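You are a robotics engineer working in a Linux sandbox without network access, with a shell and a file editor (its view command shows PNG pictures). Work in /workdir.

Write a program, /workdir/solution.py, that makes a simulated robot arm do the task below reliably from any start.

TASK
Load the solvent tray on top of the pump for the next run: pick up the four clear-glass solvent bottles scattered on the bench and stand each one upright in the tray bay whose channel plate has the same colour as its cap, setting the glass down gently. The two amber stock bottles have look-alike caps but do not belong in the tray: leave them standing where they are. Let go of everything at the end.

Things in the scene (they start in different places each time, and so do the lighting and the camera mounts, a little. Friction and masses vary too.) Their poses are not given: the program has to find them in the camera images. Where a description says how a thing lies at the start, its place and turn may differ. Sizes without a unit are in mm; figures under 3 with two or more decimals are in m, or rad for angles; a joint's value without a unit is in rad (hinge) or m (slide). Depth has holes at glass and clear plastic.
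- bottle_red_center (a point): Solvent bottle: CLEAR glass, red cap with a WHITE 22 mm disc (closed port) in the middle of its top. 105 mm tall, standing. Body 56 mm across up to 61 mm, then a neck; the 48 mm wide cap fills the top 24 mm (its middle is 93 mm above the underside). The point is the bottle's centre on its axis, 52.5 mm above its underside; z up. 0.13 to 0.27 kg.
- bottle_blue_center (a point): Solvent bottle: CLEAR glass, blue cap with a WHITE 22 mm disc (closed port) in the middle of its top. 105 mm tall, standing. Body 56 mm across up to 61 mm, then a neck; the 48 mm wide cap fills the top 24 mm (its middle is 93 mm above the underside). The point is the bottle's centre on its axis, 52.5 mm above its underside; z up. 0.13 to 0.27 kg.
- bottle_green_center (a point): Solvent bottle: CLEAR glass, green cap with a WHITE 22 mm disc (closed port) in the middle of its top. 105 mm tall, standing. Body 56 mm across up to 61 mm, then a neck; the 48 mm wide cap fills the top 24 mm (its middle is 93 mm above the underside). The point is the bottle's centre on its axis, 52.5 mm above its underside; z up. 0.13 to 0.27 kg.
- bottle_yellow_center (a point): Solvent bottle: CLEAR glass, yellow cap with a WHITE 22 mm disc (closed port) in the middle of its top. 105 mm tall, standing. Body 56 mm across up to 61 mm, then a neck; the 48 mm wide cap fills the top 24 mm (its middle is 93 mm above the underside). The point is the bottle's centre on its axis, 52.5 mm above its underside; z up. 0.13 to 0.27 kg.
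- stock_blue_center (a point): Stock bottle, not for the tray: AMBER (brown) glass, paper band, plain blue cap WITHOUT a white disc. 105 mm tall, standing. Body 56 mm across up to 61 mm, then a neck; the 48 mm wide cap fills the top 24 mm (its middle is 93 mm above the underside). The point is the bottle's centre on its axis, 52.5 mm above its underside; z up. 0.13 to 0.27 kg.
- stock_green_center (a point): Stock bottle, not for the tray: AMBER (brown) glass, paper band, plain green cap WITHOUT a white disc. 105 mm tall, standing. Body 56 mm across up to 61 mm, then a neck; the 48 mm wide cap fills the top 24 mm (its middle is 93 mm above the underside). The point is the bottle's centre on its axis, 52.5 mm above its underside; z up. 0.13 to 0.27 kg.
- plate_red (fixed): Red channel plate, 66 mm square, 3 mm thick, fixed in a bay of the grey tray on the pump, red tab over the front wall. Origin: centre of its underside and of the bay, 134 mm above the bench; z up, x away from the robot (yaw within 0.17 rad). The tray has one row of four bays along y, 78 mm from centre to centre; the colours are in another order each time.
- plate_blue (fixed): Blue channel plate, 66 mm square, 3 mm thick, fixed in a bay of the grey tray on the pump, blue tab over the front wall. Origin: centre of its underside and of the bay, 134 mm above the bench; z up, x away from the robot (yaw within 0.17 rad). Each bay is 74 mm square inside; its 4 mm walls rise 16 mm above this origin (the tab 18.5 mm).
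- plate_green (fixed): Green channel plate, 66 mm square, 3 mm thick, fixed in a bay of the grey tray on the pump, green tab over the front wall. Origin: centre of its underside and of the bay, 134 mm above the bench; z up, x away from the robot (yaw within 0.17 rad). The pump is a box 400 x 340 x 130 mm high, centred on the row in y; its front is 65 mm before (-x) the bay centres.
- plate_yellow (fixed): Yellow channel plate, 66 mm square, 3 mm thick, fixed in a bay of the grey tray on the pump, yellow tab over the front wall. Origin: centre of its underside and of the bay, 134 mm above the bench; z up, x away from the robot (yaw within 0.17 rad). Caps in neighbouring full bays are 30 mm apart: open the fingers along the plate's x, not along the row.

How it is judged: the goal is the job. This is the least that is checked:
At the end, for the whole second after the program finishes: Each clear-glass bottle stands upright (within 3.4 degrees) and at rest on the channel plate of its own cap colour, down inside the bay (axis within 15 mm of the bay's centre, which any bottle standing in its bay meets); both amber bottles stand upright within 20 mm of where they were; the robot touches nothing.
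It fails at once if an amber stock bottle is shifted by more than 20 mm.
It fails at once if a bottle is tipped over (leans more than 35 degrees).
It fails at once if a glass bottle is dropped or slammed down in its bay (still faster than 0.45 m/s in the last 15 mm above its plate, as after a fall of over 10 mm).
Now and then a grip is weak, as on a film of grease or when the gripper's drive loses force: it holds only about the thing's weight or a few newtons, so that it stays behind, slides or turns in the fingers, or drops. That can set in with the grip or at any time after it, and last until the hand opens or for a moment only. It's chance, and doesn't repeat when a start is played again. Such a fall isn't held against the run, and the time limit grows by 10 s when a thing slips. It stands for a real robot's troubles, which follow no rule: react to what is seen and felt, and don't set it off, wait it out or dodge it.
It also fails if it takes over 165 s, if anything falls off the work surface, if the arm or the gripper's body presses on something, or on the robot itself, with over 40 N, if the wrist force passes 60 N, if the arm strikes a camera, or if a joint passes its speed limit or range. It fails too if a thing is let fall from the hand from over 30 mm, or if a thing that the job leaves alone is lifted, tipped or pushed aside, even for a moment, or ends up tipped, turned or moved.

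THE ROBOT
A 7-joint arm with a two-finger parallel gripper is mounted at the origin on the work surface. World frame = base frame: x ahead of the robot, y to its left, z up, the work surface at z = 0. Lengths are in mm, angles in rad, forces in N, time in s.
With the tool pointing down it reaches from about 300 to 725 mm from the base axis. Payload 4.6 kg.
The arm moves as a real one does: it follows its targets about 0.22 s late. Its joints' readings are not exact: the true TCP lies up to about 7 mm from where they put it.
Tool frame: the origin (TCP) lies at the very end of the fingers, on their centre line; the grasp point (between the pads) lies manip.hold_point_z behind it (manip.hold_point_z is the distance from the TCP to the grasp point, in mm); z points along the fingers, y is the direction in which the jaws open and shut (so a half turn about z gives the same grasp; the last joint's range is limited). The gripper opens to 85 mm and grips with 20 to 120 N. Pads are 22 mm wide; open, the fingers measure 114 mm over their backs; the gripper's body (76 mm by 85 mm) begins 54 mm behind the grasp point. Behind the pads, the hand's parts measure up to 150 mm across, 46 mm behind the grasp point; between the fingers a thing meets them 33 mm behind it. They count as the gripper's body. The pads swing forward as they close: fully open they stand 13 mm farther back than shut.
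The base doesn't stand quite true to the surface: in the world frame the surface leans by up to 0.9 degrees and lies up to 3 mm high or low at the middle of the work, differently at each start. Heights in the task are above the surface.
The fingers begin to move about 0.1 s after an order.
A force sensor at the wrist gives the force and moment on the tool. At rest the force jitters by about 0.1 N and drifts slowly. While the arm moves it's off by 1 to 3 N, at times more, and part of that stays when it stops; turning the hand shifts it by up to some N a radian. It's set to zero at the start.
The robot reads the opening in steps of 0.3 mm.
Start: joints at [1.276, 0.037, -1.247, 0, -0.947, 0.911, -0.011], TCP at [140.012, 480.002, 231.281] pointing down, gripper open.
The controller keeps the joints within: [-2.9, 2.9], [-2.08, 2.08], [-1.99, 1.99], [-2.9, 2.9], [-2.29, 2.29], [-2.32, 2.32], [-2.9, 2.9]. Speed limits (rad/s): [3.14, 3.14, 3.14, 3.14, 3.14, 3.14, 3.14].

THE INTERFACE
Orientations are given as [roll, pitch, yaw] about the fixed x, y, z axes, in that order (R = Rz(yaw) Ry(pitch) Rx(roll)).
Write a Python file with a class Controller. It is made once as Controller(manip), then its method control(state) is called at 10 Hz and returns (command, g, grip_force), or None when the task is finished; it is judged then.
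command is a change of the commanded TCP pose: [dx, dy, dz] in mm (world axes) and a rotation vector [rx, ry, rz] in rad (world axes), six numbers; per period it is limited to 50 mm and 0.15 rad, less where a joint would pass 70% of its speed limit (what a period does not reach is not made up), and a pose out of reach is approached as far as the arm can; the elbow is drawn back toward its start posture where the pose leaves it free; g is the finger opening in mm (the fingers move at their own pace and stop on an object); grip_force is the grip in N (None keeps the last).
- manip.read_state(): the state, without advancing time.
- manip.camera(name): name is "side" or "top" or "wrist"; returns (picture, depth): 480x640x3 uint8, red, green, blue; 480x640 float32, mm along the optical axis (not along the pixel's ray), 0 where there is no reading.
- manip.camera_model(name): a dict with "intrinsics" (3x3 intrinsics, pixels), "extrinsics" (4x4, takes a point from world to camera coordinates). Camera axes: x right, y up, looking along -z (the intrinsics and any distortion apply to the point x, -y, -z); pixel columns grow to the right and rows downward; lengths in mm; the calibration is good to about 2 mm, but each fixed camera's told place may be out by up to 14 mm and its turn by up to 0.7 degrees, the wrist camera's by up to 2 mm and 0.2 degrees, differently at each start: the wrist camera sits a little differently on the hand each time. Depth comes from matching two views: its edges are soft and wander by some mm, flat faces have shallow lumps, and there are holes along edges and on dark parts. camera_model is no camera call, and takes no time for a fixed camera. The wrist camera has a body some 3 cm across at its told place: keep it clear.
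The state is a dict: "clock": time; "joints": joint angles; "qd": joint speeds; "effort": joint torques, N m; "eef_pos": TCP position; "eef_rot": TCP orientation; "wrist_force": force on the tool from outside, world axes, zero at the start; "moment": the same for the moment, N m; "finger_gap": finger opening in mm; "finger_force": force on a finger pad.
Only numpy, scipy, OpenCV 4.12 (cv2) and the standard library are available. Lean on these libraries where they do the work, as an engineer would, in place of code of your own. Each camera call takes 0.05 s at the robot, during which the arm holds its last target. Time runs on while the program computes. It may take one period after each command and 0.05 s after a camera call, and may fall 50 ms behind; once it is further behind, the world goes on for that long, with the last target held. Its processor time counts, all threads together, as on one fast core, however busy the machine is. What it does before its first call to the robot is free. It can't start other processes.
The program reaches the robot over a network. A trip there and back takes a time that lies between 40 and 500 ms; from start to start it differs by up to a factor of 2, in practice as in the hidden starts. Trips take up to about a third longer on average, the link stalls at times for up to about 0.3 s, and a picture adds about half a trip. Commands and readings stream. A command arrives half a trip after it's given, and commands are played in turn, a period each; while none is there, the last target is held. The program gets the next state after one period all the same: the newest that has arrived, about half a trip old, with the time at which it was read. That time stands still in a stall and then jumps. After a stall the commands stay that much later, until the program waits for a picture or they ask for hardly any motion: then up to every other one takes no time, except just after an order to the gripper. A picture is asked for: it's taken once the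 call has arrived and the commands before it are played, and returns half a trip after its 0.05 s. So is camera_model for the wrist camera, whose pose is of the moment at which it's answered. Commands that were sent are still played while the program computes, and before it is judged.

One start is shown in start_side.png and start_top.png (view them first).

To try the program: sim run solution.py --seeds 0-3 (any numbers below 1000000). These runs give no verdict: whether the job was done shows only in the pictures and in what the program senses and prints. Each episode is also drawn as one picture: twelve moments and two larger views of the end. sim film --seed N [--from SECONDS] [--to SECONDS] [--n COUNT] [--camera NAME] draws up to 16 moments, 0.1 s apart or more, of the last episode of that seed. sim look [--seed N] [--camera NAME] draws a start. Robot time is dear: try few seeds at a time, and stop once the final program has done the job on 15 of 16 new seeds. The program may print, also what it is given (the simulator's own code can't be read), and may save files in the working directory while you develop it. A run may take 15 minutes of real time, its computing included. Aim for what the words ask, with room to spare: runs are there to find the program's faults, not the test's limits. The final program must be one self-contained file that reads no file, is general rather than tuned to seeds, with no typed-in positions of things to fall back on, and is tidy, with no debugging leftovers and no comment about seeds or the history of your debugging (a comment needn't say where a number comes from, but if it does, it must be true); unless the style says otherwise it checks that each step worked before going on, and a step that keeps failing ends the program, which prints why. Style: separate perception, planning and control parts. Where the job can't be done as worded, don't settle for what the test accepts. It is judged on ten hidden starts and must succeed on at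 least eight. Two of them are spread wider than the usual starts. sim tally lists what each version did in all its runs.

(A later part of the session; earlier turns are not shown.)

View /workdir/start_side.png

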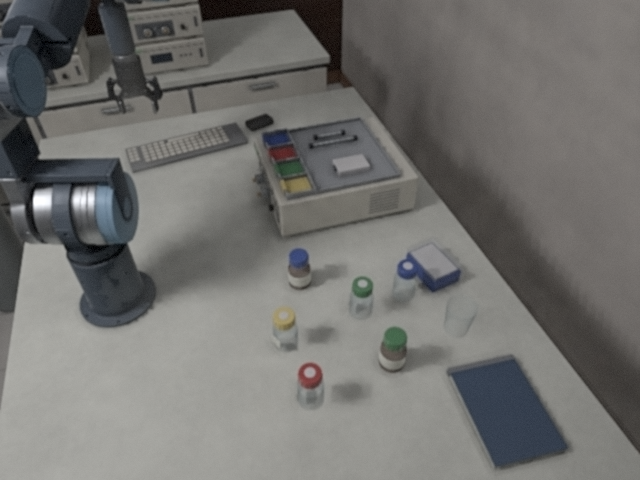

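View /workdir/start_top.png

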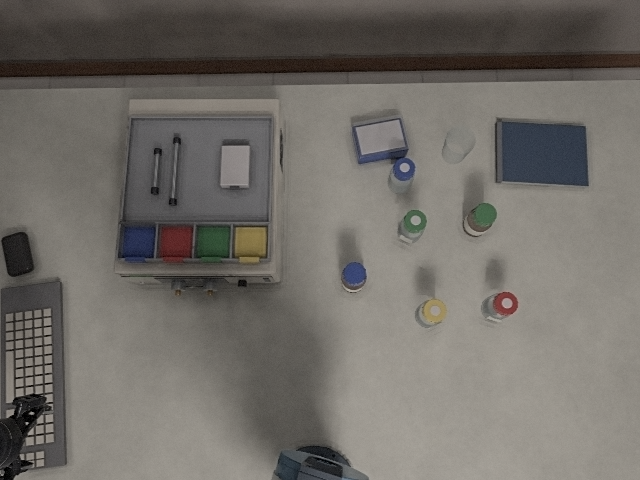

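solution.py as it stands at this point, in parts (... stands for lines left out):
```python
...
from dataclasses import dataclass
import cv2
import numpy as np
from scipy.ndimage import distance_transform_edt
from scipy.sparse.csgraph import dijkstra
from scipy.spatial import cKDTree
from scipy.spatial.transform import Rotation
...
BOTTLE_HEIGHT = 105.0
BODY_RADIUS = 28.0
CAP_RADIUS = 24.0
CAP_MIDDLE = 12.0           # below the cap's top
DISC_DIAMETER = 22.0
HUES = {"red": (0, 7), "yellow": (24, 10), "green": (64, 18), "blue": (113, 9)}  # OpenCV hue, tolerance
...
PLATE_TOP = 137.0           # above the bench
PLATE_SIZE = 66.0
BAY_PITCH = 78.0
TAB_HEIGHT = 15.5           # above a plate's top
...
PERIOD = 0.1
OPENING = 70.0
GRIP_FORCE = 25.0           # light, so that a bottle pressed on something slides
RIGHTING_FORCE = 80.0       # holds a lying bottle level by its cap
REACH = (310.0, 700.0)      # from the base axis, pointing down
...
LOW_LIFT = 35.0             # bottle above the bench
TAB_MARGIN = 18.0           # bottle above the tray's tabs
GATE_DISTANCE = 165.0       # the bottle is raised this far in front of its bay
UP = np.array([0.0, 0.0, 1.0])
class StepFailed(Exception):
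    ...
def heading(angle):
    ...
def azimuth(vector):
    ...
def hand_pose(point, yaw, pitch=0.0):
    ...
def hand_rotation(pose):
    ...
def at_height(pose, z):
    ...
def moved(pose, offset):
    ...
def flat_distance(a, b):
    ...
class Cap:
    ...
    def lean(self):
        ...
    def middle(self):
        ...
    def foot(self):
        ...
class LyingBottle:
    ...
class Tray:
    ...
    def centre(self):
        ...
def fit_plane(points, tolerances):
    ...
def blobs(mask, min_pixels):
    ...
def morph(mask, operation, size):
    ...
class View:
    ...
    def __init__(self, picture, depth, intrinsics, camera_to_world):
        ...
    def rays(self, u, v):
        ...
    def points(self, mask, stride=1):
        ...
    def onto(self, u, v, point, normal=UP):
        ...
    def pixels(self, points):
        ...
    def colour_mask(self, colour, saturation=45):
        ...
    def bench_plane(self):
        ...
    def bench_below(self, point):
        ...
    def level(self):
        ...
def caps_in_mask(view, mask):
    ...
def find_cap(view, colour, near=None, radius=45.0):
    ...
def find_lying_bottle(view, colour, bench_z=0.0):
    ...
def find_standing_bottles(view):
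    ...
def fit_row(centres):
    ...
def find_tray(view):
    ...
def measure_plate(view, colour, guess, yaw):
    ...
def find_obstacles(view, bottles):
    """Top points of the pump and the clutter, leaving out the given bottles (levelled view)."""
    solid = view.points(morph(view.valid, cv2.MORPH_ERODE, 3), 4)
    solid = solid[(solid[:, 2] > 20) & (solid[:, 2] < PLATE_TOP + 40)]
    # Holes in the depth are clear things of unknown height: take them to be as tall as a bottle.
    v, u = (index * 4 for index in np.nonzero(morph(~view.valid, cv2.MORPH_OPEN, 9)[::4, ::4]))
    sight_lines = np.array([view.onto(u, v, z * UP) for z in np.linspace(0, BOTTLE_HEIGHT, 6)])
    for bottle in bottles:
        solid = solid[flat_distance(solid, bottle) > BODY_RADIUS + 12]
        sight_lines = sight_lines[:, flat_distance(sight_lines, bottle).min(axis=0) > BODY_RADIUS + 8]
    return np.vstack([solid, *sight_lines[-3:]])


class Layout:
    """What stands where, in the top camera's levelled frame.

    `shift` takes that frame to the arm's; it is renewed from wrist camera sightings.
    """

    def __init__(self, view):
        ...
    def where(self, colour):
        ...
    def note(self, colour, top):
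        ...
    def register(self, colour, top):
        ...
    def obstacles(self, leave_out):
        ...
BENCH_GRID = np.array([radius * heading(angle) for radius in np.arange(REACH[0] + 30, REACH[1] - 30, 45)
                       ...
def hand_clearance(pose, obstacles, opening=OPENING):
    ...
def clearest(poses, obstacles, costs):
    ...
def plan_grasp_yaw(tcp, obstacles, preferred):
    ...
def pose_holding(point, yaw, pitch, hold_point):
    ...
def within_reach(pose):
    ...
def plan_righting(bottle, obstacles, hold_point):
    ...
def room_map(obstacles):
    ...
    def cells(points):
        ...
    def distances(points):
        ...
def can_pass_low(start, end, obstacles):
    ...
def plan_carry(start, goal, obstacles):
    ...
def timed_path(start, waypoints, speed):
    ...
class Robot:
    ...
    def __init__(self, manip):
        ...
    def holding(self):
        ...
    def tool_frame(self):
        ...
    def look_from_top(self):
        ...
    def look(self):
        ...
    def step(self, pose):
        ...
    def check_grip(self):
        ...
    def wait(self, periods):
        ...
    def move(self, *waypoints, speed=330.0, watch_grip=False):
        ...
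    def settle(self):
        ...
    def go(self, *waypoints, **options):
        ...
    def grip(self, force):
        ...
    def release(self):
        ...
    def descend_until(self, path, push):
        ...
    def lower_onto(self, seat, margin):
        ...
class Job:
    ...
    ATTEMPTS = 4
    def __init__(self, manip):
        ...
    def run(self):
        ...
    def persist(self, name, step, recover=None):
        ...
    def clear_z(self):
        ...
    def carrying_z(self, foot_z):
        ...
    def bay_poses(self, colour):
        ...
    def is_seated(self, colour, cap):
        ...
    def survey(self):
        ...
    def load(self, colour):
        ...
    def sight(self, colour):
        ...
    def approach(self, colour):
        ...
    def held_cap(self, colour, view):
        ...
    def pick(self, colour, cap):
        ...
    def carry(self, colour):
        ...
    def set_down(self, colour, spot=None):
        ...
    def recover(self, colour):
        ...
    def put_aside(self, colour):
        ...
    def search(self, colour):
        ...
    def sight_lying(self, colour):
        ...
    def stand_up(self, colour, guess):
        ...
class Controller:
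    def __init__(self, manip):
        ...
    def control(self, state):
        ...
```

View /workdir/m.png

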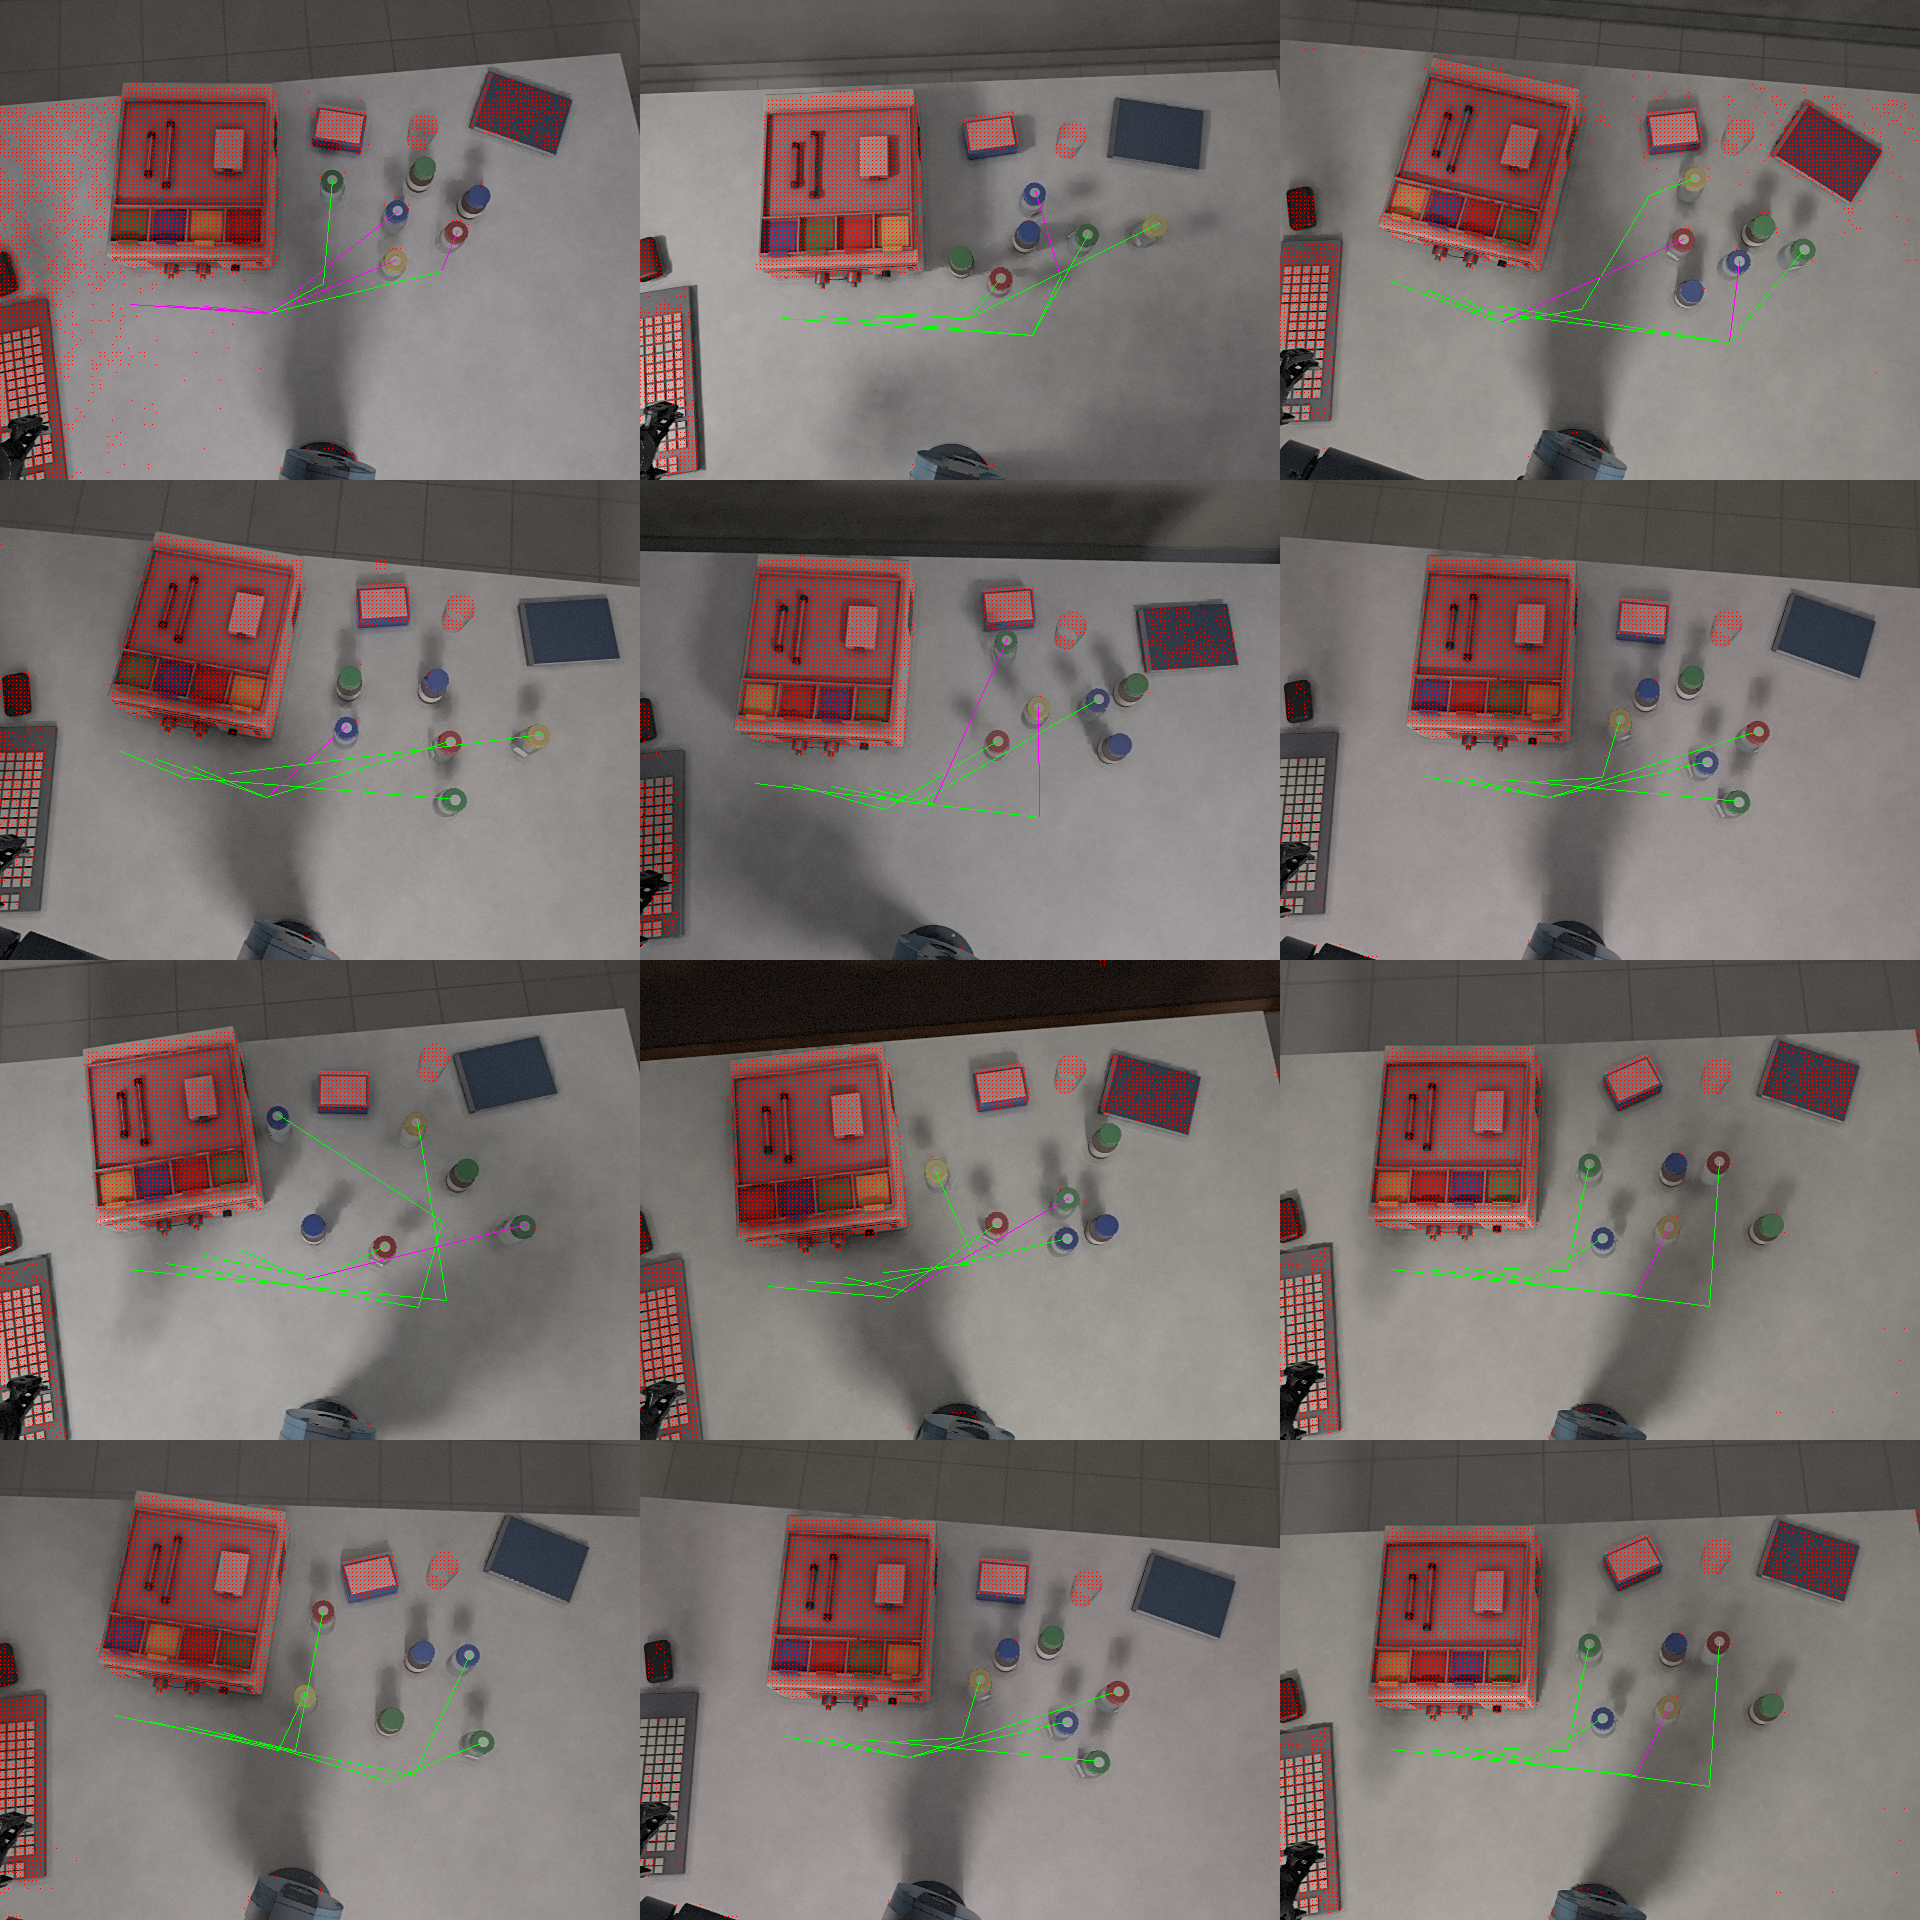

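```bash
cd /workdir; cat > off2.py <<'E'
import pickle,glob,numpy as np,time
from solution import *
np.set_printoptions(precision=1,suppress=True,linewidth=150)
def mk(d):
    v=View.__new__(View); v.__dict__=d; return v
ims=[]
for f in sorted(glob.glob('d/r*.pkl'))[:9]:
    log,sh=pickle.load(open(f,'rb'))
    v=mk(sh[0][2]); L=Layout(v)
    z=np.zeros((480,640)); z[v.valid]=v.points(v.valid)[:,2]
    ims.append(cv2.applyColorMap(np.clip((z+30)/60*255,0,255).astype('u1'),cv2.COLORMAP_TURBO))
    print(f,v.bench_plane()*[1e3,1e3,1])
    for t in [*L.tops.values(),*L.stock]:
        c=L.clutter[flat_distance(L.clutter,t)<60]
        if len(c): print('  ',t,len(c),(c-t*[1,1,0])[:4].tolist().__repr__()[:0],(c-t*[1,1,0])[:4].round().tolist())
cv2.imwrite('m.png',np.vstack([np.hstack(ims[i*3:i*3+3]) for i in range(3)]))
E
python3 off2.py
```

View /workdir/m.png

```text
d/r16654089.pkl [ 5.9 13.   8.8]
   [ 512.1 -339.7  105. ] 3  [[45.0, -12.0, 35.0], [38.0, -15.0, 59.0], [37.0, -23.0, 60.0]]
   [ 462.2 -200.3  105. ] 3  [[46.0, -8.0, 23.0], [41.0, -15.0, 39.0], [44.0, -26.0, 23.0]]
   [654.9 -84.3 105. ] 2  [[46.0, -33.0, 28.0], [44.0, 24.0, 21.0]]
   [ 570.7 -217.9  105. ] 3  [[44.0, 15.0, 22.0], [35.0, -39.0, 33.0], [21.0, -35.0, 47.0]]
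   [ 665. -291.  105.] 11  [[57.0, 17.0, 84.0], [56.0, 8.0, 84.0], [55.0, -1.0, 84.0], [54.0, -10.0, 84.0]]
   [ 588.1 -401.1  105. ] 4  [[47.0, -26.0, 40.0], [-31.0, 50.0, 35.0], [-39.0, 38.0, 60.0], [-41.0, 11.0, 21.0]]
d/r16659691.pkl [-15.8  10.1   4. ]
   [ 606.7 -188.9  105. ] 1  [[-47.0, 12.0, 36.0]]
   [ 515.9 -167.6  105. ] 1  [[44.0, -10.0, 36.0]]
d/r16726898.pkl [12.1 -3.8  4.2]
   [ 507.2 -201.4  105. ] 2  [[41.0, -9.0, 44.0], [44.0, -19.0, 35.0]]
   [ 644.9 -217.9  105. ] 1  [[40.0, -44.0, 20.0]]
   [ 508.9 -458.5  105. ] 1  [[-3.0, -50.0, 21.0]]
   [ 470.7 -321.   105. ] 1  [[46.0, -12.0, 28.0]]
   [ 555.4 -371.3  105. ] 5  [[53.0, -15.0, 21.0], [51.0, -22.0, 29.0], [8.0, -43.0, 56.0], [8.0, -53.0, 22.0]]
   [ 399.9 -228.   105. ] 1  [[18.0, -37.0, 33.0]]
d/r16759842.pkl [15.2 11.2 -9.7]
   [496.9 -79.6 105. ] 1  [[36.0, -21.0, 36.0]]
   [ 622.7 -263.1  105. ] 1  [[42.0, 9.0, 31.0]]
d/r16788478.pkl [-9.1 -5.6  7.6]
   [ 547.9 -215.2  105. ] 1  [[40.0, -12.0, 44.0]]
   [ 698.9 -145.9  105. ] 31  [[51.0, 29.0, 36.0], [54.0, 19.0, 27.0], [51.0, -8.0, 38.0], [50.0, 30.0, 63.0]]
   [ 605.9 -429.3  105. ] 2  [[42.0, -42.0, 22.0], [4.0, -49.0, 22.0]]
d/r16788784.pkl [-13.1  -1.5   1.7]
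   [ 584.  -123.4  105. ] 1  [[44.0, -21.0, 28.0]]
d/r16797148.pkl [-1.8 13.5 -2.8]
   [ 403.4 -465.7  105. ] 1  [[1.0, -47.0, 28.0]]
   [703.7  28.  105. ] 1  [[43.0, 22.0, 40.0]]
d/r16848370.pkl [-4.7 -2.  10.1]
   [583.4 -13.4 105. ] 1  [[57.0, 7.0, 23.0]]
   [ 495.1 -287.5  105. ] 2  [[42.0, -4.0, 20.0], [9.0, -54.0, 22.0]]
d/r16870746.pkl [-9.  -6.4 10.2]
   [ 603.6 -298.   105. ] 1  [[15.0, -48.0, 28.0]]
   [ 464.7 -178.5  105. ] 1  [[38.0, -29.0, 23.0]]
   [ 458.2 -396.6  105. ] 2  [[43.0, -39.0, 25.0], [-4.0, -53.0, 21.0]]
   [ 604.7 -204.7  105. ] 1  [[47.0, -22.0, 31.0]]
```

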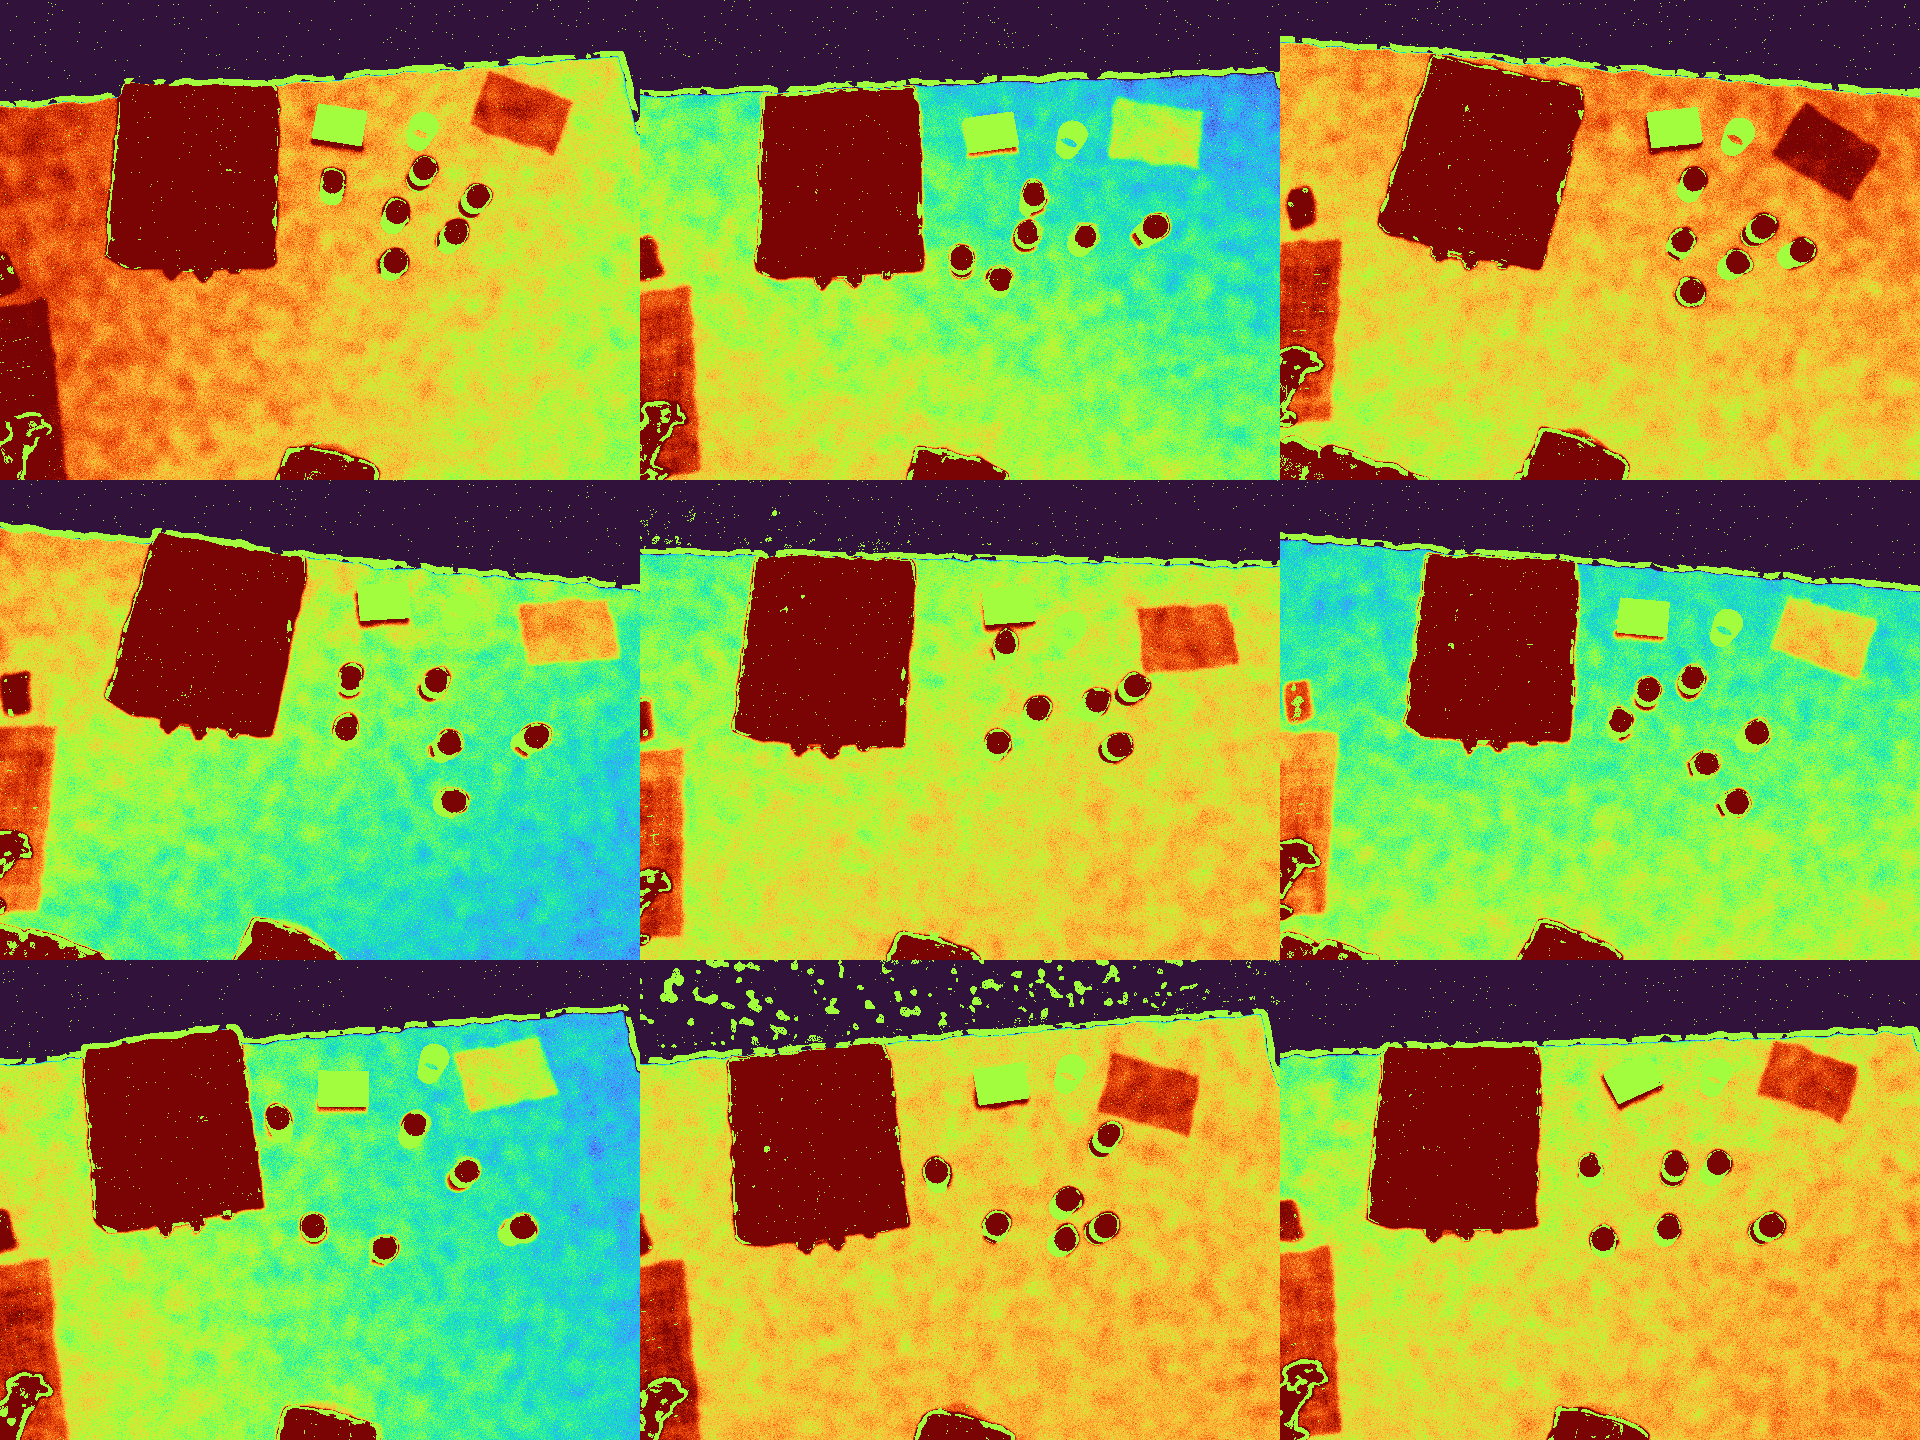

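```bash
cd /workdir; python3 - <<'E'
s=open('solution.py').read()
a=s.index('    solid = view.points(morph(view.valid'); b=s.index('class Layout')
s=s[:a]+'''    def grid(mask):
        return (index * 4 for index in np.nonzero(mask[::4, ::4]))

    def sight_lines(v, u):
        """Points along the pixels' rays up to a bottle's height, and which rays miss all the bottles."""
        lines = np.array([view.onto(u, v, z * UP) for z in np.linspace(0, BOTTLE_HEIGHT, 6)])
        return lines, np.min([flat_distance(lines, bottle) for bottle in bottles], axis=(0, 1)) > BODY_RADIUS + 8

    v, u = grid(morph(view.valid, cv2.MORPH_ERODE, 3))
    points = view.origin + view.rays(u, v) * view.depth[v, u, None]
    raised = (points[:, 2] > 20) & (points[:, 2] < PLATE_TOP + 40)
    solid = points[raised][sight_lines(v[raised], u[raised])[1] | (points[raised, 2] > BOTTLE_HEIGHT + 18)]
    # Holes in the depth are clear things of unknown height: take them to be as tall as a bottle.
    lines, apart = sight_lines(*grid(morph(~view.valid, cv2.MORPH_OPEN, 9)))
    return np.vstack([solid, *lines[-3:, apart]])


'''+s[b:]
open('solution.py','w').write(s)
E
sed -i 's/v=mk(sh\[0\]\[2\]);/v=mk(sh[0][2]).level();/' off.py off2.py; python3 off2.py; python3 off.py | grep -c False;  cat solution.py rec.txt > dev.py; sim run dev.py --seeds 11-14 | cut -c1-200
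```

```text
d/r16654089.pkl [-0.  0.  0.]
   [ 664.3 -289.   105. ] 12  [[54.0, 18.0, 84.0], [53.0, 9.0, 84.0], [52.0, -0.0, 84.0], [51.0, -9.0, 84.0]]
d/r16659691.pkl [-0.  0.  0.]
d/r16726898.pkl [ 0.  0. -0.]
d/r16759842.pkl [0. 0. 0.]
d/r16788478.pkl [ 0. -0. -0.]
   [ 698.1 -146.5  105. ] 30  [[51.0, 29.0, 35.0], [60.0, 3.0, 63.0], [49.0, 31.0, 63.0], [50.0, 32.0, 84.0]]
d/r16788784.pkl [-0. -0.  0.]
d/r16797148.pkl [-0.  0.  0.]
d/r16848370.pkl [-0. -0.  0.]
d/r16870746.pkl [ 0. -0. -0.]
2
seed 11: stopped at 90.41 s: the program stopped with an error, or used up its computing time (90.41 s, 0.32 s of it while the program computed)
  peaks (forces smoothed over 0.04 s; joint_speed as a share of its limit): {'wrist_N': 18.04, 'joint_speed': 0.25}
  printed:
    Traceback (most recent call last):
      File "/workdir/dev.py", line 956, in control
        n=f'/workdir/d/s{int(_t.time()*1000)%10**8}.pkl'; print('saved',n); _pk.dump((s.log,_SH),open(n,'wb'))
                                                                            ~~~~~~~~^^^^^^^^^^^^^^^^^^^^^^^^^^
    OSError: [Errno 27] File too large
      route [559.  30.] hand 31 [([385.0, 0.0], True), ([408.0, 387.0], True)]
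      seat blue [-1.57  0.05 -1.33] lean 0.022 t 26
    The blue bottle stands in its bay.
      route [ 409. -281.] hand 34 [([377.0, 206.0], True), ([407.0, 309.0], True)]
      seat yellow [-1.23  0.09 -1.25] lean 0.021 t 47
    The yellow bottle stands in its bay.
      route [ 330. -318.] hand inf [([407.0, 231.0], True)]
      seat red [-1.15  0.96 -1.54] lean 0.022 t 69
    The red bottle stands in its bay.
      route [ 528. -445.] hand inf [([377.0, 76.0], True), ([406.0, 153.0], True)]
      seat green [-1.37  0.5  -1.58] lean 0.023 t 90
    The green bottle stands in its bay.
    saved /workdir/d/s17671518.pkl
seed 12: stopped at 91.00 s: the program stopped with an error, or used up its computing time (91.0 s, 0.32 s of it while the program computed)
  peaks (forces smoothed over 0.04 s; joint_speed as a share of its limit): {'wrist_N': 15.66, 'joint_speed': 0.33}
  printed:
    Traceback (most recent call last):
      File "/workdir/dev.py", line 956, in control
        n=f'/workdir/d/s{int(_t.time()*1000)%10**8}.pkl'; print('saved',n); _pk.dump((s.log,_SH),open(n,'wb'))
                                                                            ~~~~~~~~^^^^^^^^^^^^^^^^^^^^^^^^^^
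    OSError: [Errno 27] File too large
      route [ 558. -120.] hand 31 [([383.0, 38.0], True), ([399.0, 323.0], True)]
      seat red [-1.7   0.52 -1.12] lean 0.021 t 25
    The red bottle stands in its bay.
      route [ 629. -332.] hand 30 [([510.0, -103.0], False), ([377.0, 76.0], True), ([407.0, 245.0], True)]
      seat blue [-1.38  0.02 -1.34] lean 0.023 t 49
    The blue bottle stands in its bay.
      route [ 391. -454.] hand inf [([338.0, -185.0], True), ([415.0, 168.0], True)]
      seat green [-1.41  0.51 -1.31] lean 0.024 t 70
    The green bottle stands in its bay.
      route [ 537. -322.] hand 67 [([329.0, -277.0], True), ([423.0, 90.0], True)]
      seat yellow [-1.48  0.69 -1.36] lean 0.023 t 91
    The yellow bottle stands in its bay.
    saved /workdir/d/s17669816.pkl
seed 13: stopped at 89.16 s: the program stopped with an error, or used up its computing time (89.16 s, 0.24 s of it while the program computed)
  peaks (forces smoothed over 0.04 s; joint_speed as a share of its limit): {'wrist_N': 13.48, 'joint_speed': 0.26}
  printed:
    Traceback (most recent call last):
      File "/workdir/dev.py", line 956, in control
        n=f'/workdir/d/s{int(_t.time()*1000)%10**8}.pkl'; print('saved',n); _pk.dump((s.log,_SH),open(n,'wb'))
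                                                                            ~~~~~~~~^^^^^^^^^^^^^^^^^^^^^^^^^^
    OSError: [Errno 27] File too large
      route [465. -18.] hand 30 [([383.0, 38.0], True), ([418.0, 326.0], True)]
      seat yellow [-0.05 -1.   -0.69] lean 0.012 t 25
    The yellow bottle stands in its bay.
      route [ 538. -375.] hand 34 [([351.0, -443.0], True), ([420.0, 248.0], True)]
      seat red [ 0.19 -0.71 -0.56] lean 0.009 t 49
    The red bottle stands in its bay.
      route [ 620. -312.] hand inf [([396.0, -167.0], True), ([421.0, 170.0], True)]
      seat green [ 0.19 -0.57 -0.48] lean 0.011 t 71
    The green bottle stands in its bay.
      route [ 507. -120.] hand 31 [([383.0, 38.0], True), ([423.0, 92.0], True)]
      seat blue [ 0.32 -0.47 -0.59] lean 0.008 t 89
    The blue bottle stands in its bay.
    saved /workdir/d/s17670122.pkl
seed 14: stopped at 91.82 s: the program stopped with an error, or used up its computing time (91.82 s, 0.18 s of it while the program computed)
  peaks (forces smoothed over 0.04 s; joint_speed as a share of its limit): {'wrist_N': 18.93, 'joint_speed': 0.31}
  printed:
    Traceback (most recent call last):
      File "/workdir/dev.py", line 956, in control
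        n=f'/workdir/d/s{int(_t.time()*1000)%10**8}.pkl'; print('saved',n); _pk.dump((s.log,_SH),open(n,'wb'))
                                                                            ~~~~~~~~^^^^^^^^^^^^^^^^^^^^^^^^^^
    OSError: [Errno 27] File too large
    12.3 s, loading the yellow bottle: the grip is weak
      route [ 468. -305.] hand 32 [([300.0, -308.0], True), ([337.0, 339.0], True)]
      seat yellow [-0.95  0.06 -0.8 ] lean 0.017 t 33
    The yellow bottle stands in its bay.
      route [598. -80.] hand 30 [([652.0, -65.0], True), ([385.0, 0.0], True), ([349.0, 262.0], True)]
      seat blue [-1.03  0.43 -0.89] lean 0.019 t 53
    The blue bottle stands in its bay.
      route [ 470. -108.] hand 40 [([333.0, 68.0], True), ([362.0, 185.0], True)]
      seat green [-0.98  0.37 -0.79] lean 0.018 t 71
    The green bottle stands in its bay.
      route [ 565. -318.] hand 39 [([540.0, -167.0], True), ([338.0, 34.0], True), ([375.0, 108.0], True)]
      seat red [-1.    0.68 -0.73] lean 0.020 t 92
    The red bottle stands in its bay.
    saved /workdir/d/s17678082.pkl
seed 11 drawn, picture: /workdir/pics/film_17_11.png
seed 12 drawn, picture: /workdir/pics/film_17_12.png
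seed 13 drawn, picture: /workdir/pics/film_17_13.png
seed 14 drawn, picture: /workdir/pics/film_17_14.png
4 run
```

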